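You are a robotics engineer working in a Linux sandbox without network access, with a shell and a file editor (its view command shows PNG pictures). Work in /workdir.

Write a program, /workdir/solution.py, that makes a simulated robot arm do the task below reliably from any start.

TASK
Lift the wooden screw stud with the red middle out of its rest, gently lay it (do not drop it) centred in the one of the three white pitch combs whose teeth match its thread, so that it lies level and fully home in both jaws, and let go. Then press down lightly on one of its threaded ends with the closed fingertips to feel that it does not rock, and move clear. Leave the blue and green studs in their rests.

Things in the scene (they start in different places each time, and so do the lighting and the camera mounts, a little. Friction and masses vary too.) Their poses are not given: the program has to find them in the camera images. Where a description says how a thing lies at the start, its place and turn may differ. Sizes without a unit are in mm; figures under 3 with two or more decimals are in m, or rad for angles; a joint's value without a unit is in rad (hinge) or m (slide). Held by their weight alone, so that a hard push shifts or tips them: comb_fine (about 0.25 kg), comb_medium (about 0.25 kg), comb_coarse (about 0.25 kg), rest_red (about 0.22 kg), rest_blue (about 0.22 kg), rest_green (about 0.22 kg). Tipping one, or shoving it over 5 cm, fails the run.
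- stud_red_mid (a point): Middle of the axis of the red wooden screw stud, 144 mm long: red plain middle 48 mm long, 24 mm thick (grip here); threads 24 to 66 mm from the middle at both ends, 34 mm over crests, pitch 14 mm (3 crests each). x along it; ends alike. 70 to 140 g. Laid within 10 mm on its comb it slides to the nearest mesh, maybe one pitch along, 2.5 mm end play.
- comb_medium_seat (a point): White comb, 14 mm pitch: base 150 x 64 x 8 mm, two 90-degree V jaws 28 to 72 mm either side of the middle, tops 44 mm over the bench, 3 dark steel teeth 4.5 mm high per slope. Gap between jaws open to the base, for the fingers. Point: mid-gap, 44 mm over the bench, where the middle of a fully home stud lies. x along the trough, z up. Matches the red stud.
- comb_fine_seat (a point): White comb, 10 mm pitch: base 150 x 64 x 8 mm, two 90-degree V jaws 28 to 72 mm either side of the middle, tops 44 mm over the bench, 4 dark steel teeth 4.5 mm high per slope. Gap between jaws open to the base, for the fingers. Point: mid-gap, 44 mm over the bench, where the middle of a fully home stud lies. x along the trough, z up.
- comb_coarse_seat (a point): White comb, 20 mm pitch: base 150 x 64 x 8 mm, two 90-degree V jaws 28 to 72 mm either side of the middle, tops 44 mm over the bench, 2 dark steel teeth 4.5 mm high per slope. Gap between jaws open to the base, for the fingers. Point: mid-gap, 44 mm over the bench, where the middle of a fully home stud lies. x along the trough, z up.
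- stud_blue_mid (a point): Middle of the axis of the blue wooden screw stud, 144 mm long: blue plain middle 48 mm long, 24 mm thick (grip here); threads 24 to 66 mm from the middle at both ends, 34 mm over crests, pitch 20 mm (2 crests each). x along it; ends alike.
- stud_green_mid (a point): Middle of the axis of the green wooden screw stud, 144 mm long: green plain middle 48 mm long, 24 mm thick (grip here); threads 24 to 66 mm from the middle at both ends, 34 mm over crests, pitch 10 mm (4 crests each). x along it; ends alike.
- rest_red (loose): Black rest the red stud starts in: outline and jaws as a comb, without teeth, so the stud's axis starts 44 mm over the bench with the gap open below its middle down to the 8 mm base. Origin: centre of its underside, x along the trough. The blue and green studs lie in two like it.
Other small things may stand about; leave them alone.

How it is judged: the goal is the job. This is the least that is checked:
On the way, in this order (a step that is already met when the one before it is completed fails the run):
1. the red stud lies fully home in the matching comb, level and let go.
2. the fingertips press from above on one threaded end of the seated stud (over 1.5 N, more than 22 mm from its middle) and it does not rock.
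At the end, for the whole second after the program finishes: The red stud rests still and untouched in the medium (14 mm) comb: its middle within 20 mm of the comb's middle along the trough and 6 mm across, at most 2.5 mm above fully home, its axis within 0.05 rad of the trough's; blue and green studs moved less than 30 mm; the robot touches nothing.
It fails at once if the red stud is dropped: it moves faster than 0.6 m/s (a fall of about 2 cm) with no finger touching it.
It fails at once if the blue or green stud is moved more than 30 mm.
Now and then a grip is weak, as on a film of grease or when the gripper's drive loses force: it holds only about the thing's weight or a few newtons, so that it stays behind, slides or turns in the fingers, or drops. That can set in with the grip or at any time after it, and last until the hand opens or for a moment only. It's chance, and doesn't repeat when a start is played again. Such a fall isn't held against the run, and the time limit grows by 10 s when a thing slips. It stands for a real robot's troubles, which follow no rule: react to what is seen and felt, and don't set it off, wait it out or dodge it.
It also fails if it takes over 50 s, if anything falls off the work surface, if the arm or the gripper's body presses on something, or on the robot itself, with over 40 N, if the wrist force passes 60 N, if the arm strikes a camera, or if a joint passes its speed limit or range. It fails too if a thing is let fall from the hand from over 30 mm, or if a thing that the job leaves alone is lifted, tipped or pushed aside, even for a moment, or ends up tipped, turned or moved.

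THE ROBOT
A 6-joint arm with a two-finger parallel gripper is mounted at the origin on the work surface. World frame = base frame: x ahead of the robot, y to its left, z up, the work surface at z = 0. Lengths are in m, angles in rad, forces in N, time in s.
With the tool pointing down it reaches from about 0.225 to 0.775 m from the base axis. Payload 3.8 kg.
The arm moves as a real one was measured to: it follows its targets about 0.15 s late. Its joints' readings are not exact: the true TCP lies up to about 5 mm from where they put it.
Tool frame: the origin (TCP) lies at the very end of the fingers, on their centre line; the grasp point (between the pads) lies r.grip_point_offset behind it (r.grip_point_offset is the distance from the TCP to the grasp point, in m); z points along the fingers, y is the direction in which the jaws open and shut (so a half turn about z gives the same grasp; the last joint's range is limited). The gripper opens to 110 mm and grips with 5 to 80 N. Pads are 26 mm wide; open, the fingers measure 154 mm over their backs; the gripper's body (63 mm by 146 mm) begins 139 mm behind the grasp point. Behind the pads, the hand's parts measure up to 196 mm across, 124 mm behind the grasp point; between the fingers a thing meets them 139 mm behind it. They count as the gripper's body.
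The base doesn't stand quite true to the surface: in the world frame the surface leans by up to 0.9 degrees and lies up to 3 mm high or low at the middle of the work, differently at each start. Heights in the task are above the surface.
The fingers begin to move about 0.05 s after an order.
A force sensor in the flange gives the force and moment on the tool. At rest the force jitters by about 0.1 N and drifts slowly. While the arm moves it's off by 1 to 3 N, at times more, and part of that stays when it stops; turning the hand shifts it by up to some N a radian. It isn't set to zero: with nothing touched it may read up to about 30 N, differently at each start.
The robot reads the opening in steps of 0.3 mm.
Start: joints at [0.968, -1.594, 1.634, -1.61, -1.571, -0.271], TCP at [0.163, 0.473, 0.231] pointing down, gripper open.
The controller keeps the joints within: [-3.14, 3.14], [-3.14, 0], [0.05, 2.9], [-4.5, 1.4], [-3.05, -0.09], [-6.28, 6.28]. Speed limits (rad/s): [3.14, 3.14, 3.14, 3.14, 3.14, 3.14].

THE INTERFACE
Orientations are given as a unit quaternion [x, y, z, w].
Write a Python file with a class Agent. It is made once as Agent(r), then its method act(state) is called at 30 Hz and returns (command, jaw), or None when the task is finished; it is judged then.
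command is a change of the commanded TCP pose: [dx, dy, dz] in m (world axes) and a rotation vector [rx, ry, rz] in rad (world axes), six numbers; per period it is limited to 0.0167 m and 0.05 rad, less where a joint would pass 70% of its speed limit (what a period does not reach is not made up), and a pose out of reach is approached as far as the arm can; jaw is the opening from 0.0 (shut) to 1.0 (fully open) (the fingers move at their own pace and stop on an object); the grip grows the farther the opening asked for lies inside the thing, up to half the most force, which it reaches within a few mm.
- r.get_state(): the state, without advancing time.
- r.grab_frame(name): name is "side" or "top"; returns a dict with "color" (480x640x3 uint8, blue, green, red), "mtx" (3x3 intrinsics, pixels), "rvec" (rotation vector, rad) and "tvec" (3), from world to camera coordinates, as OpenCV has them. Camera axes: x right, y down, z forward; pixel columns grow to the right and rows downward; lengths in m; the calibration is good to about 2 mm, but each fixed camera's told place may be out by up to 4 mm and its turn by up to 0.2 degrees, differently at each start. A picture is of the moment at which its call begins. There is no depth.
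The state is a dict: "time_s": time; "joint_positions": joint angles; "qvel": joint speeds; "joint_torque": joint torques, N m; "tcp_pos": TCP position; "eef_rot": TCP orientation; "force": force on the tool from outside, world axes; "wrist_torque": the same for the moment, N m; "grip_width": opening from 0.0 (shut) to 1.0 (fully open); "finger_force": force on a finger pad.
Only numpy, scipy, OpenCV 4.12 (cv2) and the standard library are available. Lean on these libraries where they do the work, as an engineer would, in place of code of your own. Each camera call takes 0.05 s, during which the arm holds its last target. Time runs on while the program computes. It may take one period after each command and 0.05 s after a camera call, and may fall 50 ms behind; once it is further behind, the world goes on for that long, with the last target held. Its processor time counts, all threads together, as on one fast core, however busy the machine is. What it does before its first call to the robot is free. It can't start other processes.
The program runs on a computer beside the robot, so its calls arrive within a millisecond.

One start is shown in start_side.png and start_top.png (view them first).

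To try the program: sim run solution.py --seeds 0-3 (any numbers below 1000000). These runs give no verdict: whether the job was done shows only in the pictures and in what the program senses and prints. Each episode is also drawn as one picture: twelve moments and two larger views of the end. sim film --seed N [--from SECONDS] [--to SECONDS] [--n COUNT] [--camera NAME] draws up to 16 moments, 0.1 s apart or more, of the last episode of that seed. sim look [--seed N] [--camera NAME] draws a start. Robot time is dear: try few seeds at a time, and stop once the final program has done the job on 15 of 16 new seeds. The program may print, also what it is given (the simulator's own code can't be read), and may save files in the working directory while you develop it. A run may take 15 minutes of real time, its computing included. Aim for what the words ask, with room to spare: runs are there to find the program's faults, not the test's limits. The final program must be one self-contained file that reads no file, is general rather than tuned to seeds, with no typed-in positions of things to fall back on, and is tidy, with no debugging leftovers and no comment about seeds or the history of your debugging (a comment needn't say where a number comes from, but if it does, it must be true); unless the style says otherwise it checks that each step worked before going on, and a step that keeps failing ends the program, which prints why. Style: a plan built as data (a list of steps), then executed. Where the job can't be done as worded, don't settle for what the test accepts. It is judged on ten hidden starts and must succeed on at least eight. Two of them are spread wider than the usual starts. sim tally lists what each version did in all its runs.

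```bash
cd /workdir; ls -la; sim --help; nproc; python3 -c "import cv2,scipy,numpy;print(cv2.__version__,scipy.__version__,numpy.__version__)"
```

View /workdir/start_side.png

View /workdir/start_top.png

```text
total 792
drwxr-xr-x  3 agent agent   4096 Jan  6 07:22 .
drwxr-xr-x 23 root  root    4096 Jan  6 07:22 ..
drwxr-xr-x  2 agent agent   4096 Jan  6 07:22 pics
-rw-r--r--  1 agent agent 418994 Jan  1  1970 start_side.png
-rw-r--r--  1 agent agent 374651 Jan  1  1970 start_top.png
usage: sim [-h] {run,look,film,tally} ...

positional arguments:
  {run,look,film,tally}

options:
  -h, --help            show this help message and exit
4
4.12.0 1.16.1 2.3.5
```

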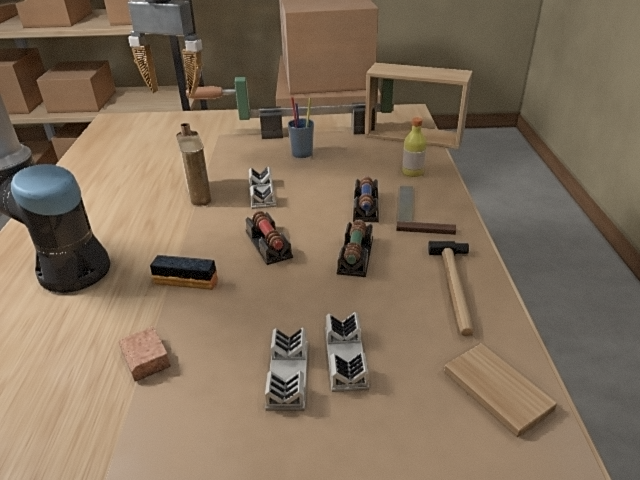

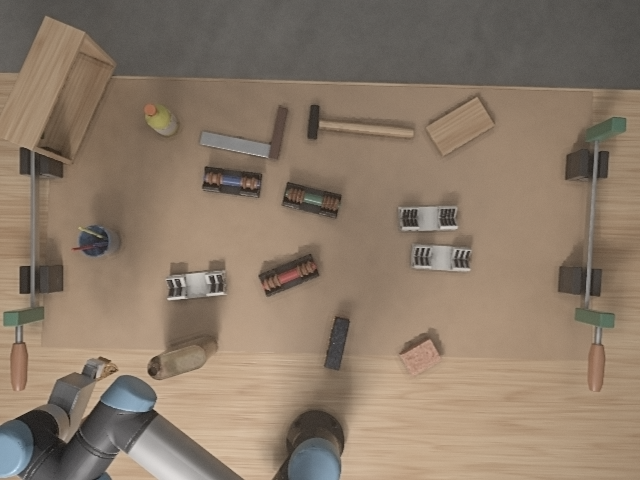

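```bash
cd /workdir; for c in run look film tally; do sim $c --help; done; ls pics; sim look --seed 1; sim look --seed 2 --camera top; ls pics
```

```text
usage: sim run [-h] [--seeds SEEDS] [--film] program

positional arguments:
  program

options:
  -h, --help     show this help message and exit
  --seeds SEEDS
  --film
usage: sim look [-h] [--seed SEED] [--camera CAMERA]

options:
  -h, --help       show this help message and exit
  --seed SEED
  --camera CAMERA
usage: sim film [-h] [--seed SEED] [--from START] [--to STOP] [--n N]
                [--camera CAMERA]

options:
  -h, --help       show this help message and exit
  --seed SEED
  --from START
  --to STOP
  --n N
  --camera CAMERA
usage: sim tally [-h] [program]

positional arguments:
  program

options:
  -h, --help  show this help message and exit
picture: /workdir/pics/look_1.png
picture: /workdir/pics/look_2.png
look_1.png
look_2.png
```

```bash
cd /workdir; mkdir -p data; cat > cap.py <<'E'
import pickle, os, numpy as np
class Agent:
    def __init__(s, r):
        s.r=r
    def act(s, st):
        r=s.r
        d={n:[r.grab_frame(n) for _ in range(3)] for n in ('top','side')}
        d['st']=st
        k=len(os.listdir('/workdir/data'))
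        pickle.dump(d,open('/workdir/data/%d_%d.pkl'%(k,os.getpid()),'wb'))
        print(k,st,r.grip_point_offset,[x for x in dir(r) if x[0]!='_'])
        for n in ('top','side'): print({k:v for k,v in d[n][0].items() if k!='color'})
        return None
E
time sim run cap.py --seeds 0-1; ls data pics
```

View /workdir/pics/look_1.png

```text
seed 0: ran (1.6 s)
  peaks (forces smoothed over 0.04 s; joint_speed as a share of its limit): {'wrist_N': 0.02, 'joint_speed': 0.0}
  printed:
    1 {'time_s': 0.0, 'joint_positions': array([ 0.967704, -1.594296,  1.6338  , -1.610304, -1.5708  , -0.271308]), 'qvel': array([ 0.00079072, -0.00031035, -0.00135906, -0.00098373, -0.00109018,
           -0.00036556]), 'joint_torque': array([-5.38247286e-03, -2.38232808e+01, -2.45148548e+01, -2.78111501e+00,
           -1.66064314e-02,  3.70753349e-03]), 'tcp_pos': array([0.16286203, 0.4727316 , 0.23110148]), 'eef_rot': array([-5.80633034e-01,  8.14165389e-01, -1.09972930e-06,  2.35304342e-06]), 'force': array([  6.6193385 ,  12.62613246, -21.14263219]), 'wrist_torque': array([ 0.55520525, -0.06451484,  0.13669957]), 'finger_force': 0.0, 'grip_width': 0.9990950226244343} 0.0189 ['PlanningError', 'get_state', 'grab_frame', 'grip_point_offset']
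    {'mtx': array([[554.74938577,   0.        , 317.86854781],
           [  0.        , 554.74938577, 228.38697938],
           [  0.        ,   0.        ,   1.        ]]), 'rvec': array([ 2.17183109, -2.18532502,  0.07774617]), 'tvec': array([-0.00573254,  0.56662563,  1.4060451 ])}
    {'mtx': array([[536.03432399,   0.        , 320.49382596],
           [  0.        , 536.03432399, 245.66039877],
           [  0.        ,   0.        ,   1.        ]]), 'rvec': array([ 2.16246426, -0.01472098,  0.0194728 ]), 'tvec': array([-0.56735445,  0.04761978,  1.16794994])}
seed 1: ran (1.6 s)
  peaks (forces smoothed over 0.04 s; joint_speed as a share of its limit): {'wrist_N': 0.03, 'joint_speed': 0.0}
  printed:
    0 {'time_s': 0.0, 'joint_positions': array([ 0.967704, -1.594296,  1.6338  , -1.610304, -1.5708  , -0.271296]), 'qvel': array([-0.00026062,  0.00041971, -0.00116646, -0.00031641,  0.00157657,
            0.00128554]), 'joint_torque': array([-3.60532472e-01, -2.32156071e+01, -2.45617830e+01, -2.81807684e+00,
           -1.93785873e-02,  8.64164855e-03]), 'tcp_pos': array([0.16286203, 0.4727316 , 0.23110148]), 'eef_rot': array([-5.80628149e-01,  8.14168872e-01, -1.09971518e-06,  2.35305002e-06]), 'force': array([  1.85365255, -12.10547557,  -5.45376493]), 'wrist_torque': array([ 0.0269403 , -0.05412887,  0.14945217]), 'finger_force': 0.0, 'grip_width': 0.9990950226244343} 0.0189 ['PlanningError', 'get_state', 'grab_frame', 'grip_point_offset']
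    {'mtx': array([[554.74938577,   0.        , 317.86854781],
           [  0.        , 554.74938577, 228.38697938],
           [  0.        ,   0.        ,   1.        ]]), 'rvec': array([ 2.16249618, -2.2073592 ,  0.08035019]), 'tvec': array([0.01349618, 0.56226707, 1.43076796])}
    {'mtx': array([[536.03432399,   0.        , 320.49382596],
           [  0.        , 536.03432399, 245.66039877],
           [  0.        ,   0.        ,   1.        ]]), 'rvec': array([ 2.18411258, -0.06025986, -0.01708762]), 'tvec': array([-0.56110469,  0.0772134 ,  1.16876007])}
2 run
data:
0_1003.pkl
1_1004.pkl

pics:
look_1.png
look_2.png

real	0m9.696s
user	0m0.043s
sys	0m0.011s
```

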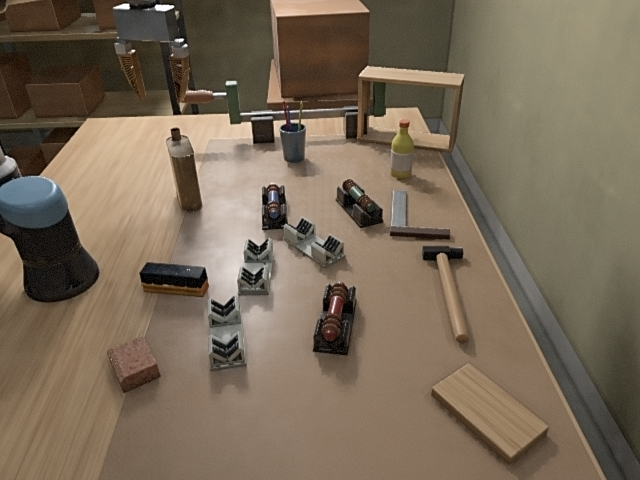

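```bash
cd /workdir; rm data/*; cat > cap.py <<'E'
import pickle, os, numpy as np, zlib
class Agent:
    def __init__(s, r):
        s.r=r
    def act(s, st):
        r=s.r
        d={n:[r.grab_frame(n) for _ in range(3)] for n in ('top','side')}
        d['st']=st
        k='%08x'%zlib.crc32(d['top'][0]['tvec'].tobytes())
        pickle.dump(d,open('/workdir/data/%s.pkl'%k,'wb'))
        print('KEY',k)
        return None
E
sim run cap.py --seeds 0-19 > cap.log; python3 - <<'E'
import re,os
for s,k in re.findall(r'seed (\d+):.*?KEY (\w+)',open('cap.log').read(),re.S): os.rename(f'data/{k}.pkl',f'data/s{s}.pkl')
E
ls data
cat > mont.py <<'E'
import pickle,cv2,numpy as np
for n in('top','side'):
  ims=[pickle.load(open(f'data/s{s}.pkl','rb'))[n][0]['color'] for s in range(20)]
  ims=[i[80:400,100:540] if n=='top' else i[130:450,120:560] for i in ims]
  cv2.imwrite(f'm_{n}.png',np.vstack([np.hstack(ims[i*4:i*4+4]) for i in range(5)]))
E
python3 mont.py
```

View /workdir/m_top.png

View /workdir/m_side.png

```text
s0.pkl
s1.pkl
s10.pkl
s11.pkl
s12.pkl
s13.pkl
s14.pkl
s15.pkl
s16.pkl
s17.pkl
s18.pkl
s19.pkl
s2.pkl
s3.pkl
s4.pkl
s5.pkl
s6.pkl
s7.pkl
s8.pkl
s9.pkl
```

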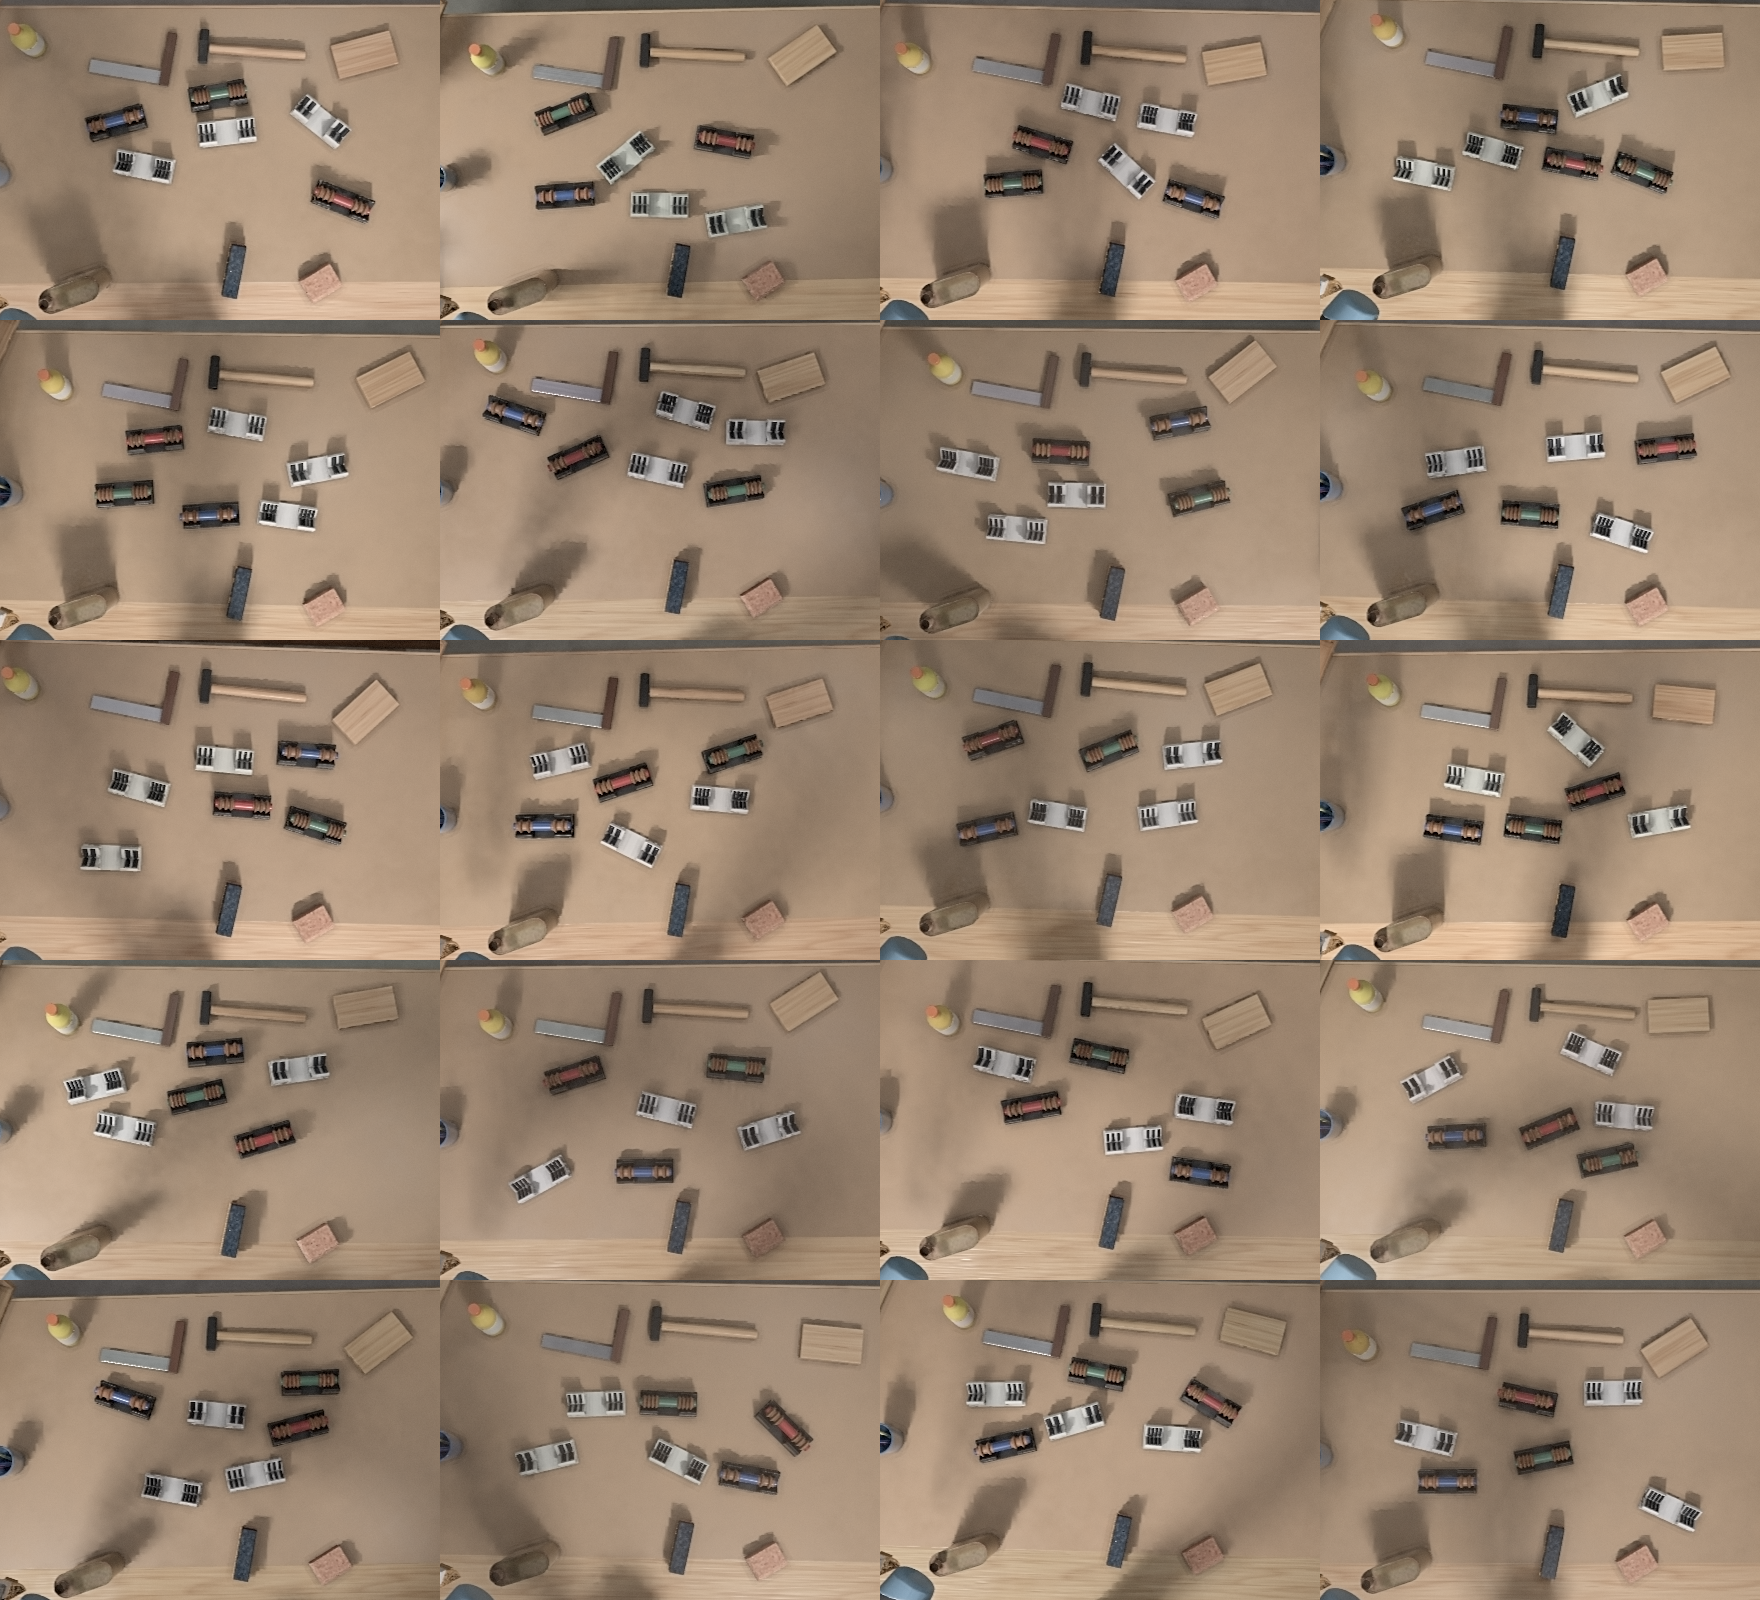

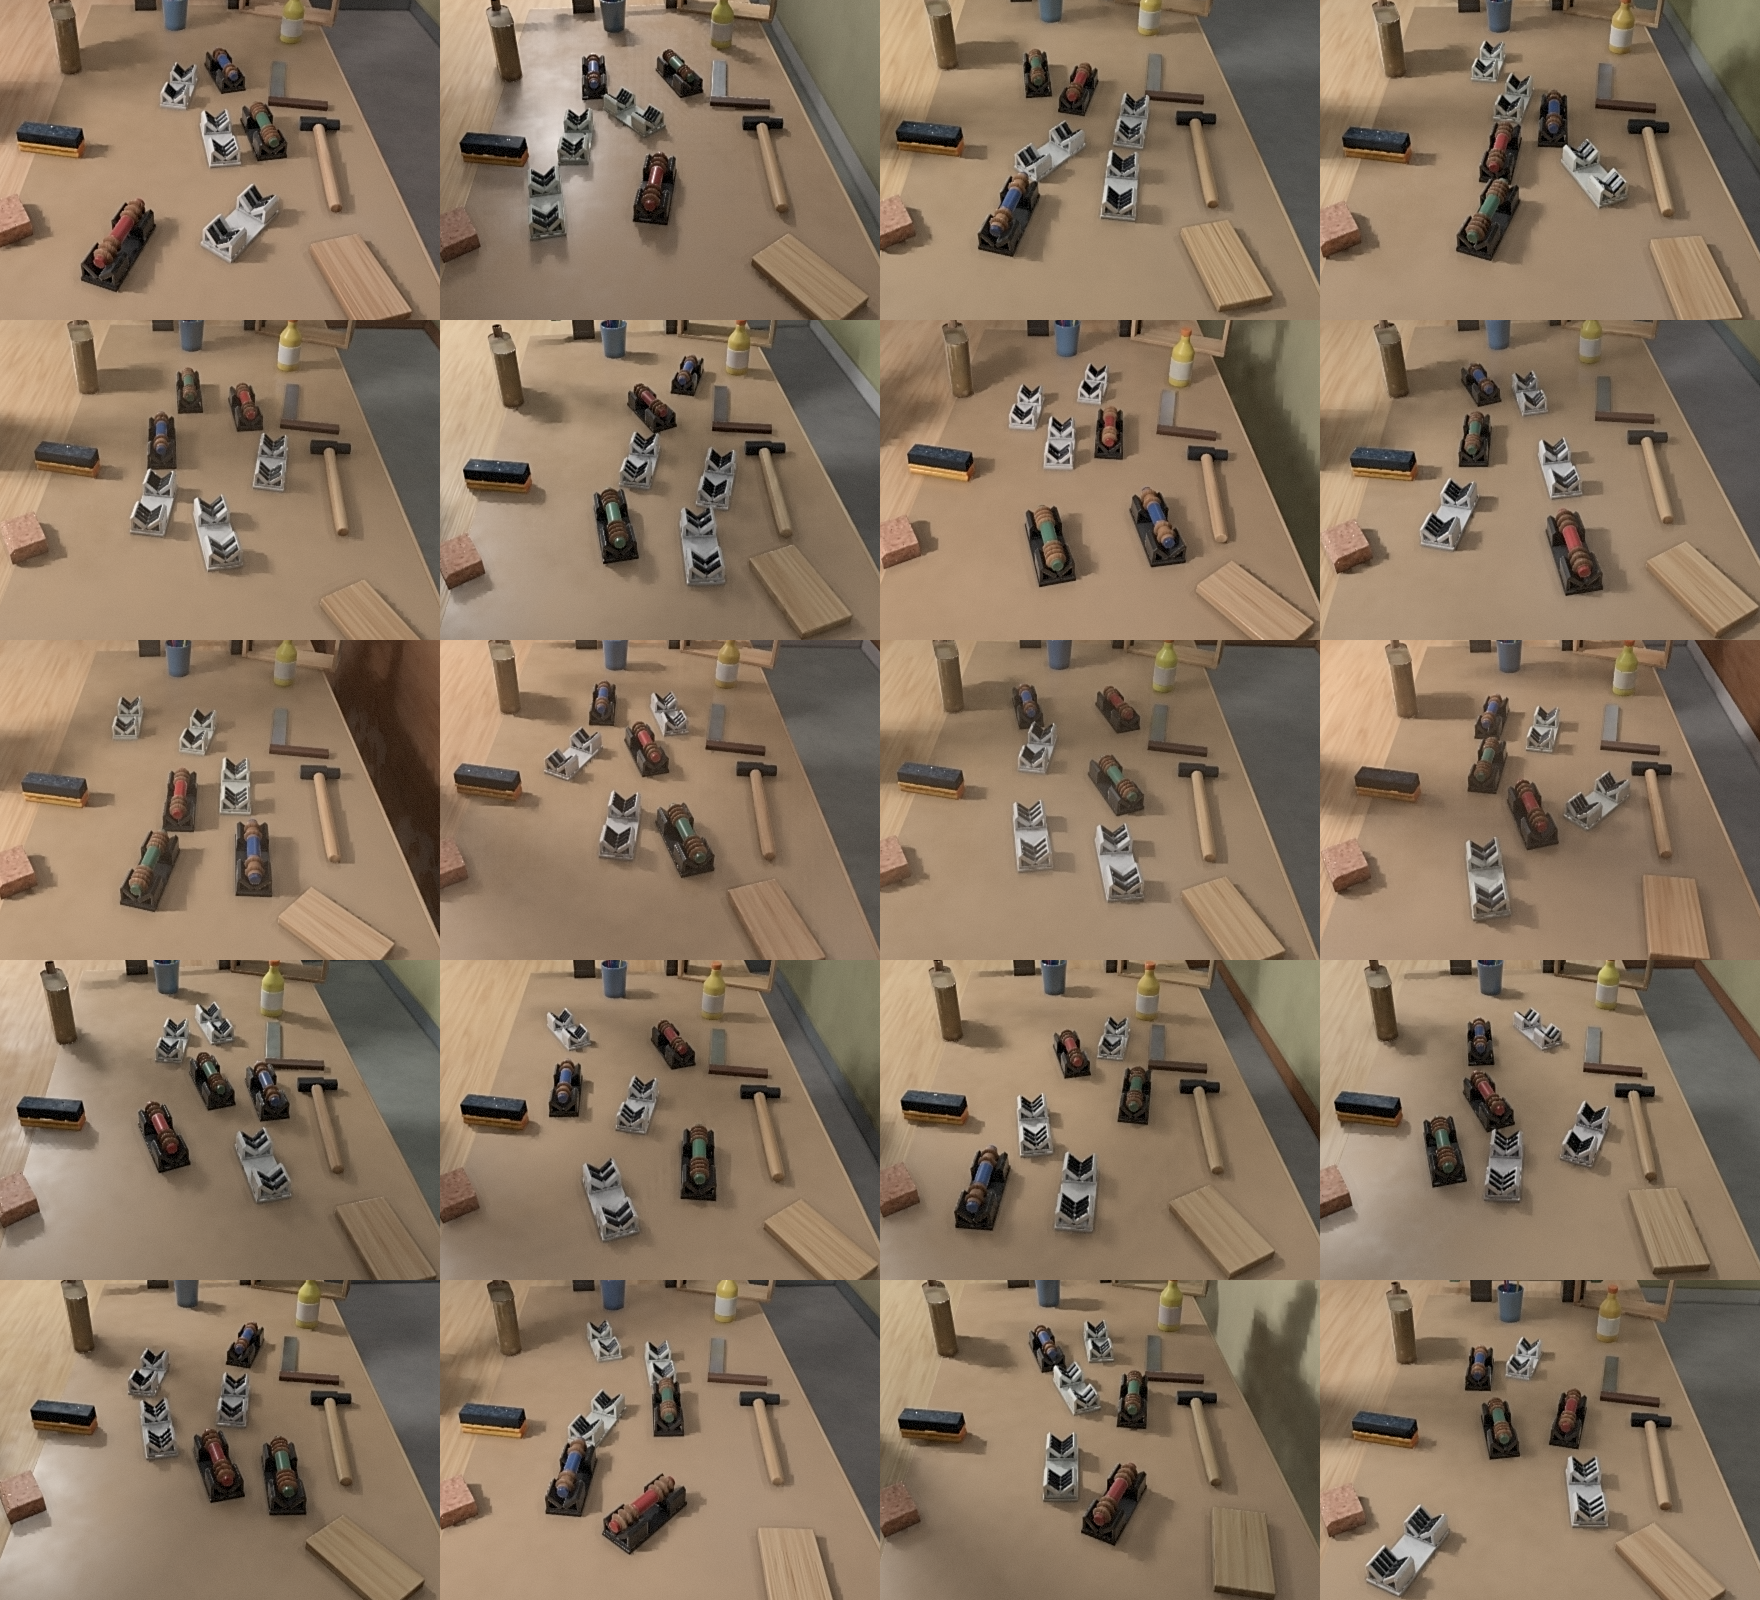

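```bash
cd /workdir; cat > z.py <<'E'
import pickle,cv2,numpy as np
d=pickle.load(open('data/s0.pkl','rb'))
a=np.mean([f['color'] for f in d['top']],0).astype('u1')
print(np.std(d['top'][0]['color'].astype(float)-d['top'][1]['color']))
cv2.imwrite('z1.png',cv2.resize(a[150:310,180:485],None,fx=6,fy=6,interpolation=cv2.INTER_CUBIC))
a=np.mean([f['color'] for f in d['side']],0).astype('u1')
cv2.imwrite('z2.png',cv2.resize(a[170:430,190:420],None,fx=6,fy=6,interpolation=cv2.INTER_CUBIC))
cv2.imwrite('z3.png',cv2.resize(a[0:130,90:240],None,fx=7,fy=7,interpolation=cv2.INTER_CUBIC))
E
python3 z.py
```

View /workdir/z1.png

View /workdir/z2.png

View /workdir/z3.png

```text
2.0167752341794523
```

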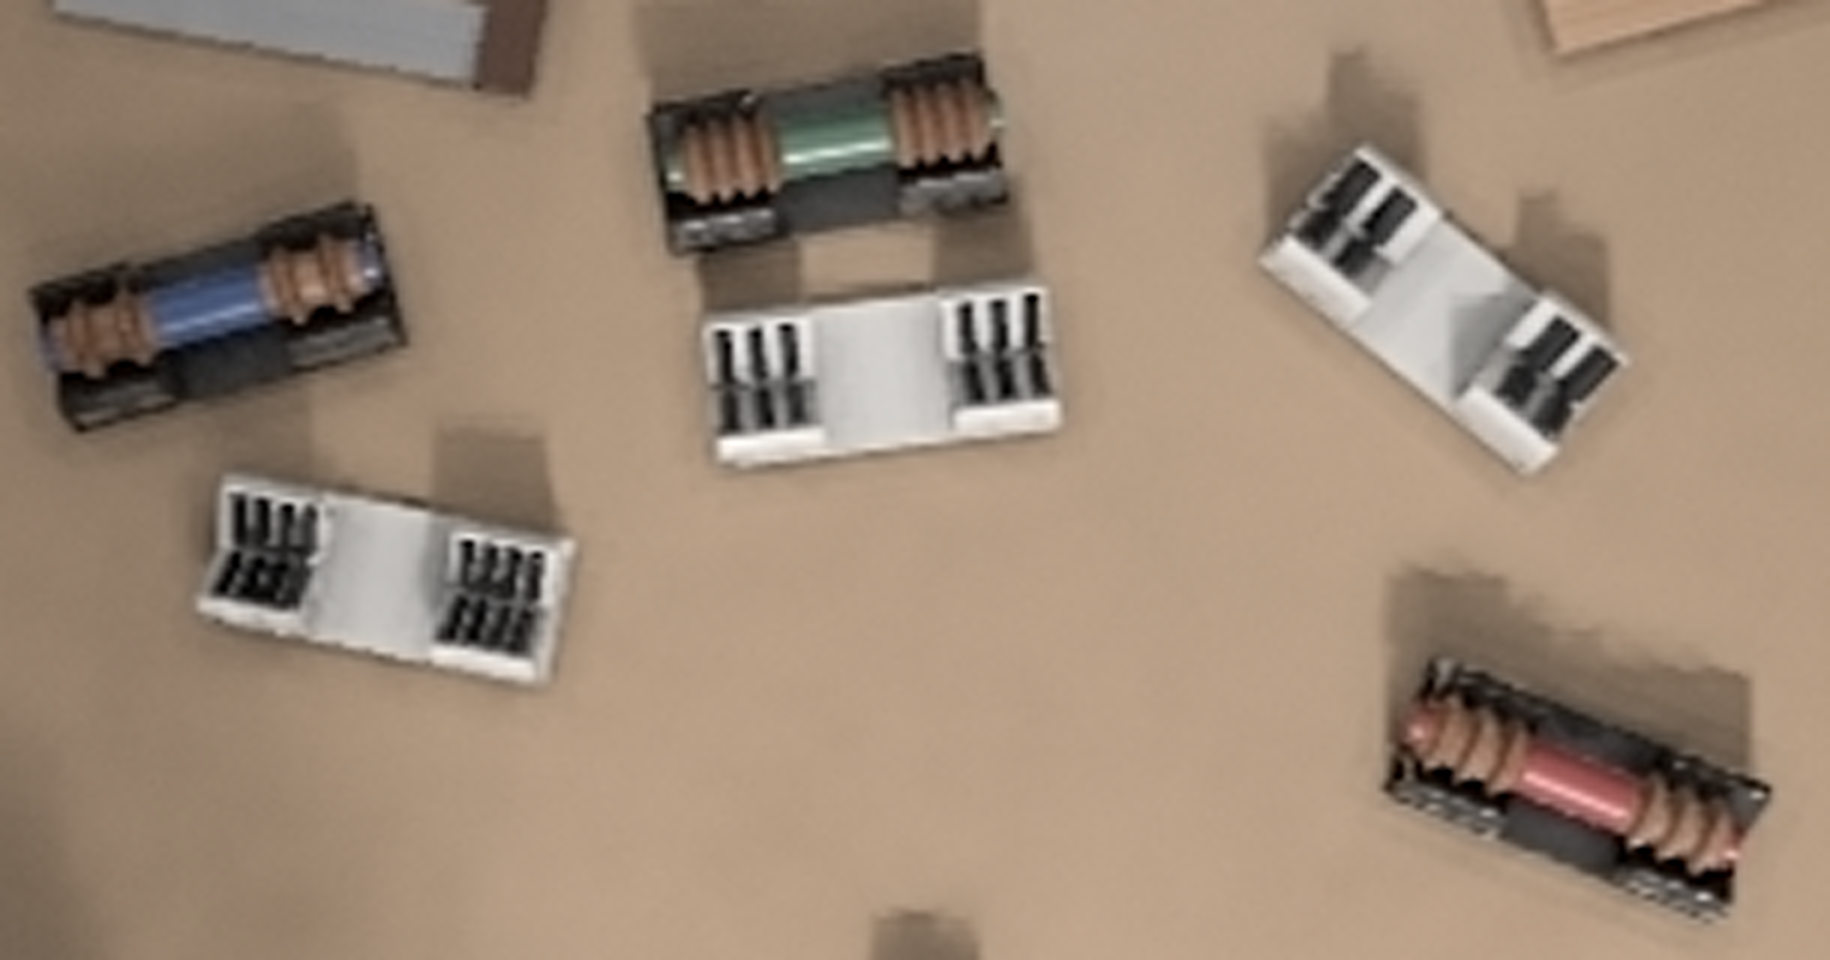

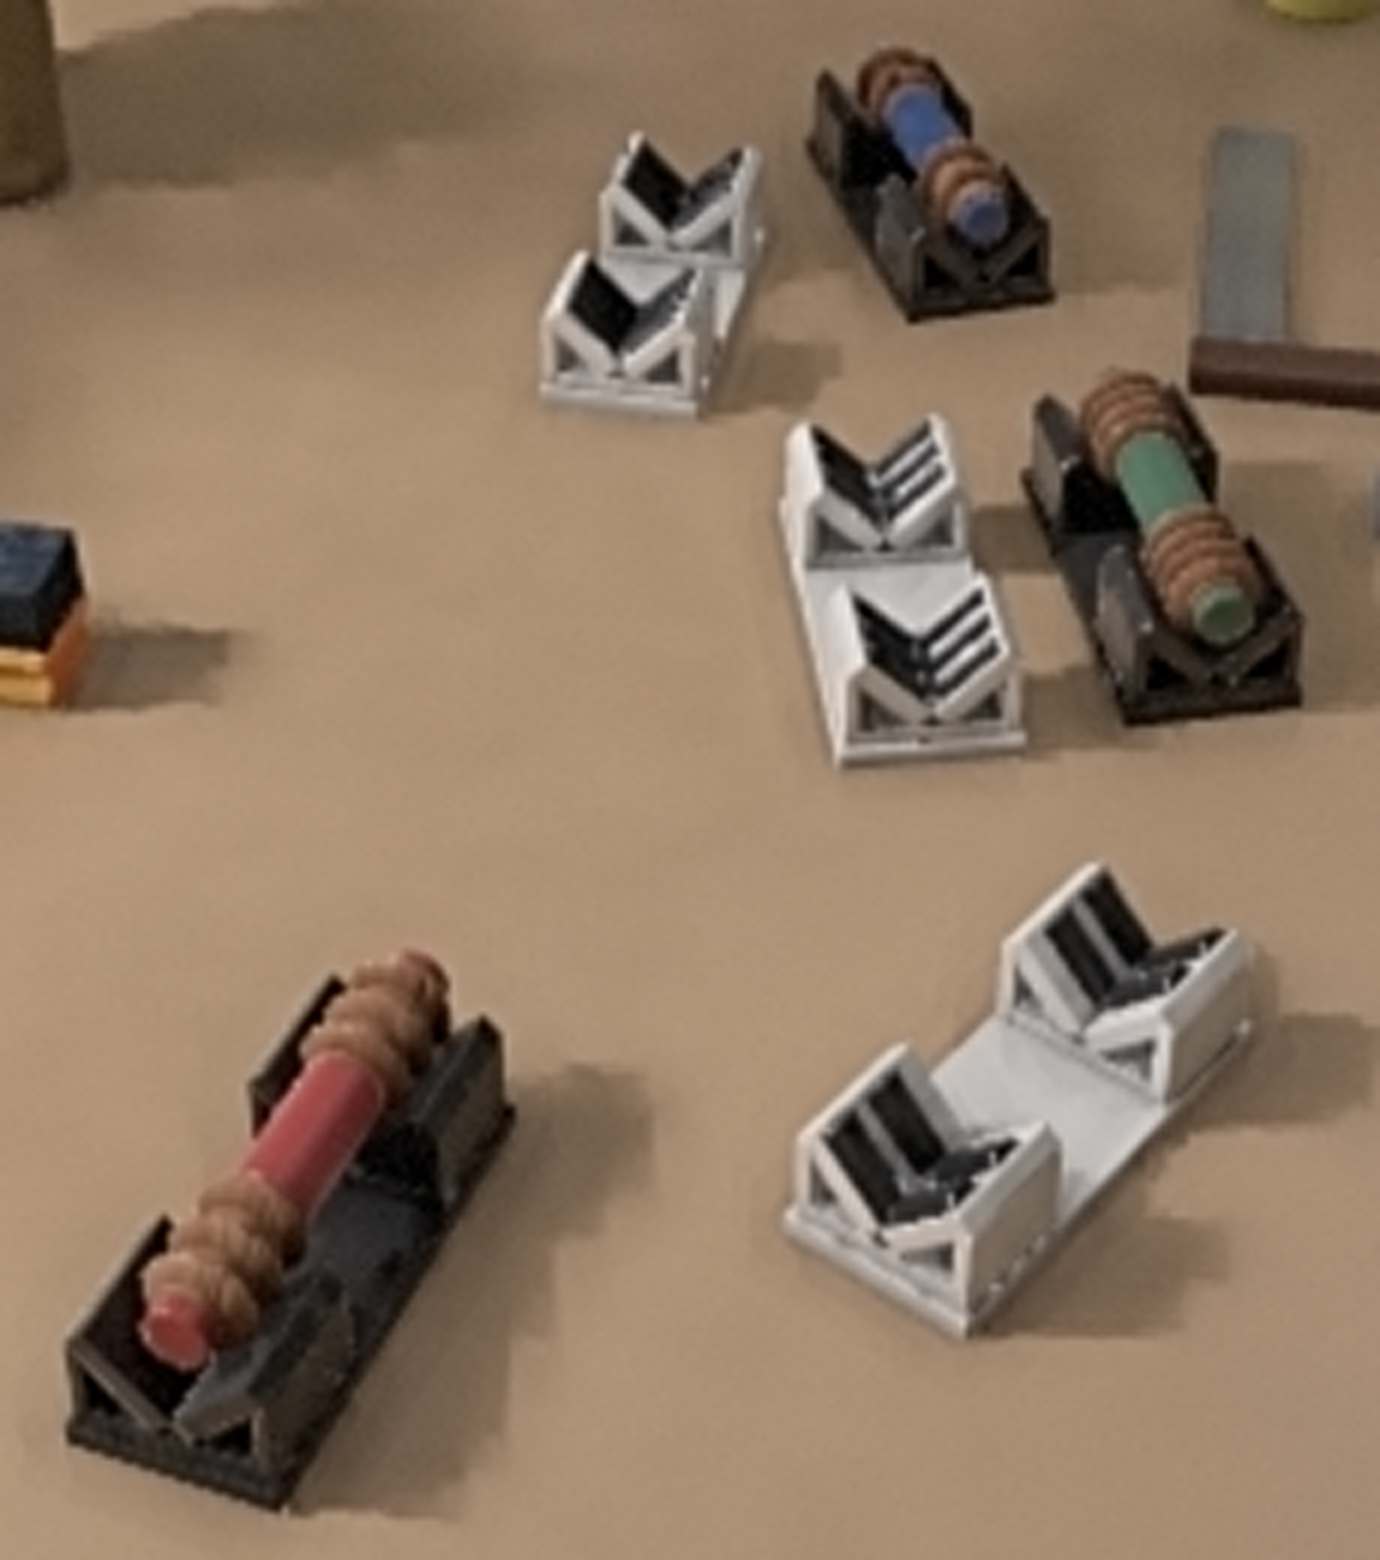

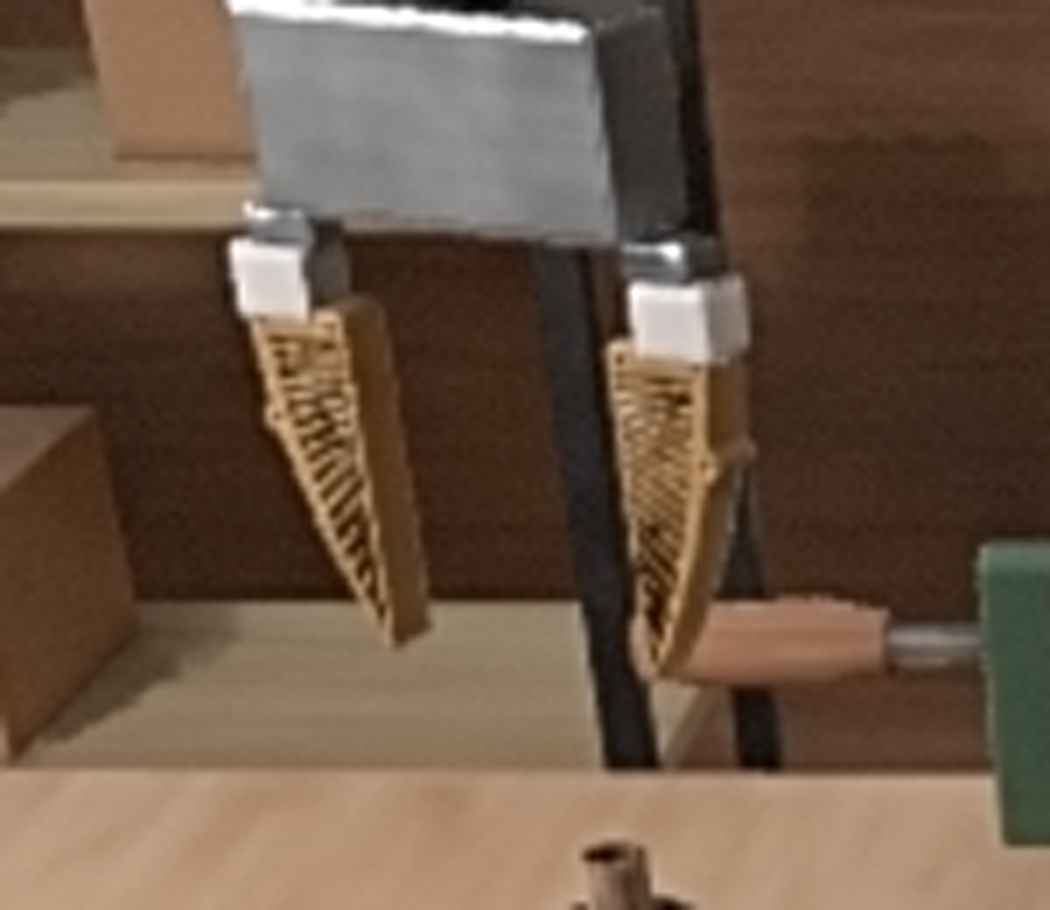

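```bash
cd /workdir; cat > f.py <<'E'
import pickle,cv2,numpy as np
d=pickle.load(open('data/s0.pkl','rb'))
for n in('top','side'):
    R=cv2.Rodrigues(d[n][0]['rvec'])[0]; print(n,-R.T@d[n][0]['tvec'])
def red(a):
    b,g,r=cv2.split(a.astype('f4')); return (r-g-np.abs(g-b))/(r+g+b+30)
for n in('top','side'):
  o=[]
  for s in range(20):
    d=pickle.load(open(f'data/s{s}.pkl','rb'))
    a=np.mean([f['color'] for f in d[n]],0)
    f=red(a); fb=cv2.blur(f,(7,7)); fb[:110]=0; fb[400:]=0;fb[:,:150]=0;fb[:,520:]=0
    y,x=np.unravel_index(fb.argmax(),fb.shape)
    print(n,s,round(fb.max(),2),a[y,x].round())
    c=a[y-44:y+44,x-44:x+44].astype('u1'); g=cv2.cvtColor(np.clip(f[y-44:y+44,x-44:x+44]*700+40,0,255).astype('u1'),8)
    o.append(cv2.resize(np.hstack([c,g]),None,fx=2.5,fy=2.5,interpolation=0))
  cv2.imwrite(f'r_{n}.png',np.vstack([np.hstack(o[i*4:i*4+4]) for i in range(5)]))
E
python3 f.py
```

View /workdir/r_top.png

View /workdir/r_side.png

```text
top [ 0.45551319 -0.0181649   1.44576556]
side [ 0.5444103  -0.95284309  0.69568185]
top 0 0.17 [ 79.  81. 149.]
top 1 0.18 [ 86.  88. 151.]
top 2 0.21 [ 67.  68. 138.]
top 3 0.18 [ 79.  81. 147.]
top 4 0.19 [ 70.  72. 141.]
top 5 0.18 [ 65.  66. 120.]
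top 6 0.16 [ 76.  80. 138.]
top 7 0.2 [101. 102. 182.]
top 8 0.18 [ 77.  79. 147.]
top 9 0.2 [ 87.  89. 169.]
top 10 0.14 [ 67.  70. 116.]
top 11 0.21 [ 73.  74. 142.]
top 12 0.21 [ 78.  80. 157.]
top 13 0.17 [ 67.  70. 123.]
top 14 0.17 [ 79.  81. 145.]
top 15 0.17 [ 75.  79. 140.]
top 16 0.2 [ 58.  58. 111.]
top 17 0.17 [ 95.  98. 168.]
top 18 0.17 [ 88.  89. 153.]
top 19 0.16 [ 66.  68. 121.]
side 0 0.26 [ 45.  47. 110.]
side 1 0.21 [33. 36. 85.]
side 2 0.23 [ 47.  51. 118.]
side 3 0.25 [ 58.  61. 133.]
side 4 0.21 [ 62.  69. 151.]
side 5 0.17 [43. 45. 87.]
side 6 0.23 [ 60.  64. 143.]
side 7 0.24 [ 71.  73. 165.]
side 8 0.23 [ 73.  80. 170.]
side 9 0.19 [ 78.  82. 164.]
side 10 0.16 [ 53.  61. 114.]
side 11 0.19 [ 57.  62. 123.]
side 12 0.23 [18. 24. 74.]
side 13 0.2 [ 64.  67. 128.]
side 14 0.18 [ 69.  73. 143.]
side 15 0.19 [ 46.  49. 100.]
side 16 0.21 [17. 24. 65.]
side 17 0.27 [ 48.  50. 121.]
side 18 0.23 [ 48.  50. 104.]
side 19 0.23 [ 53.  55. 119.]
```

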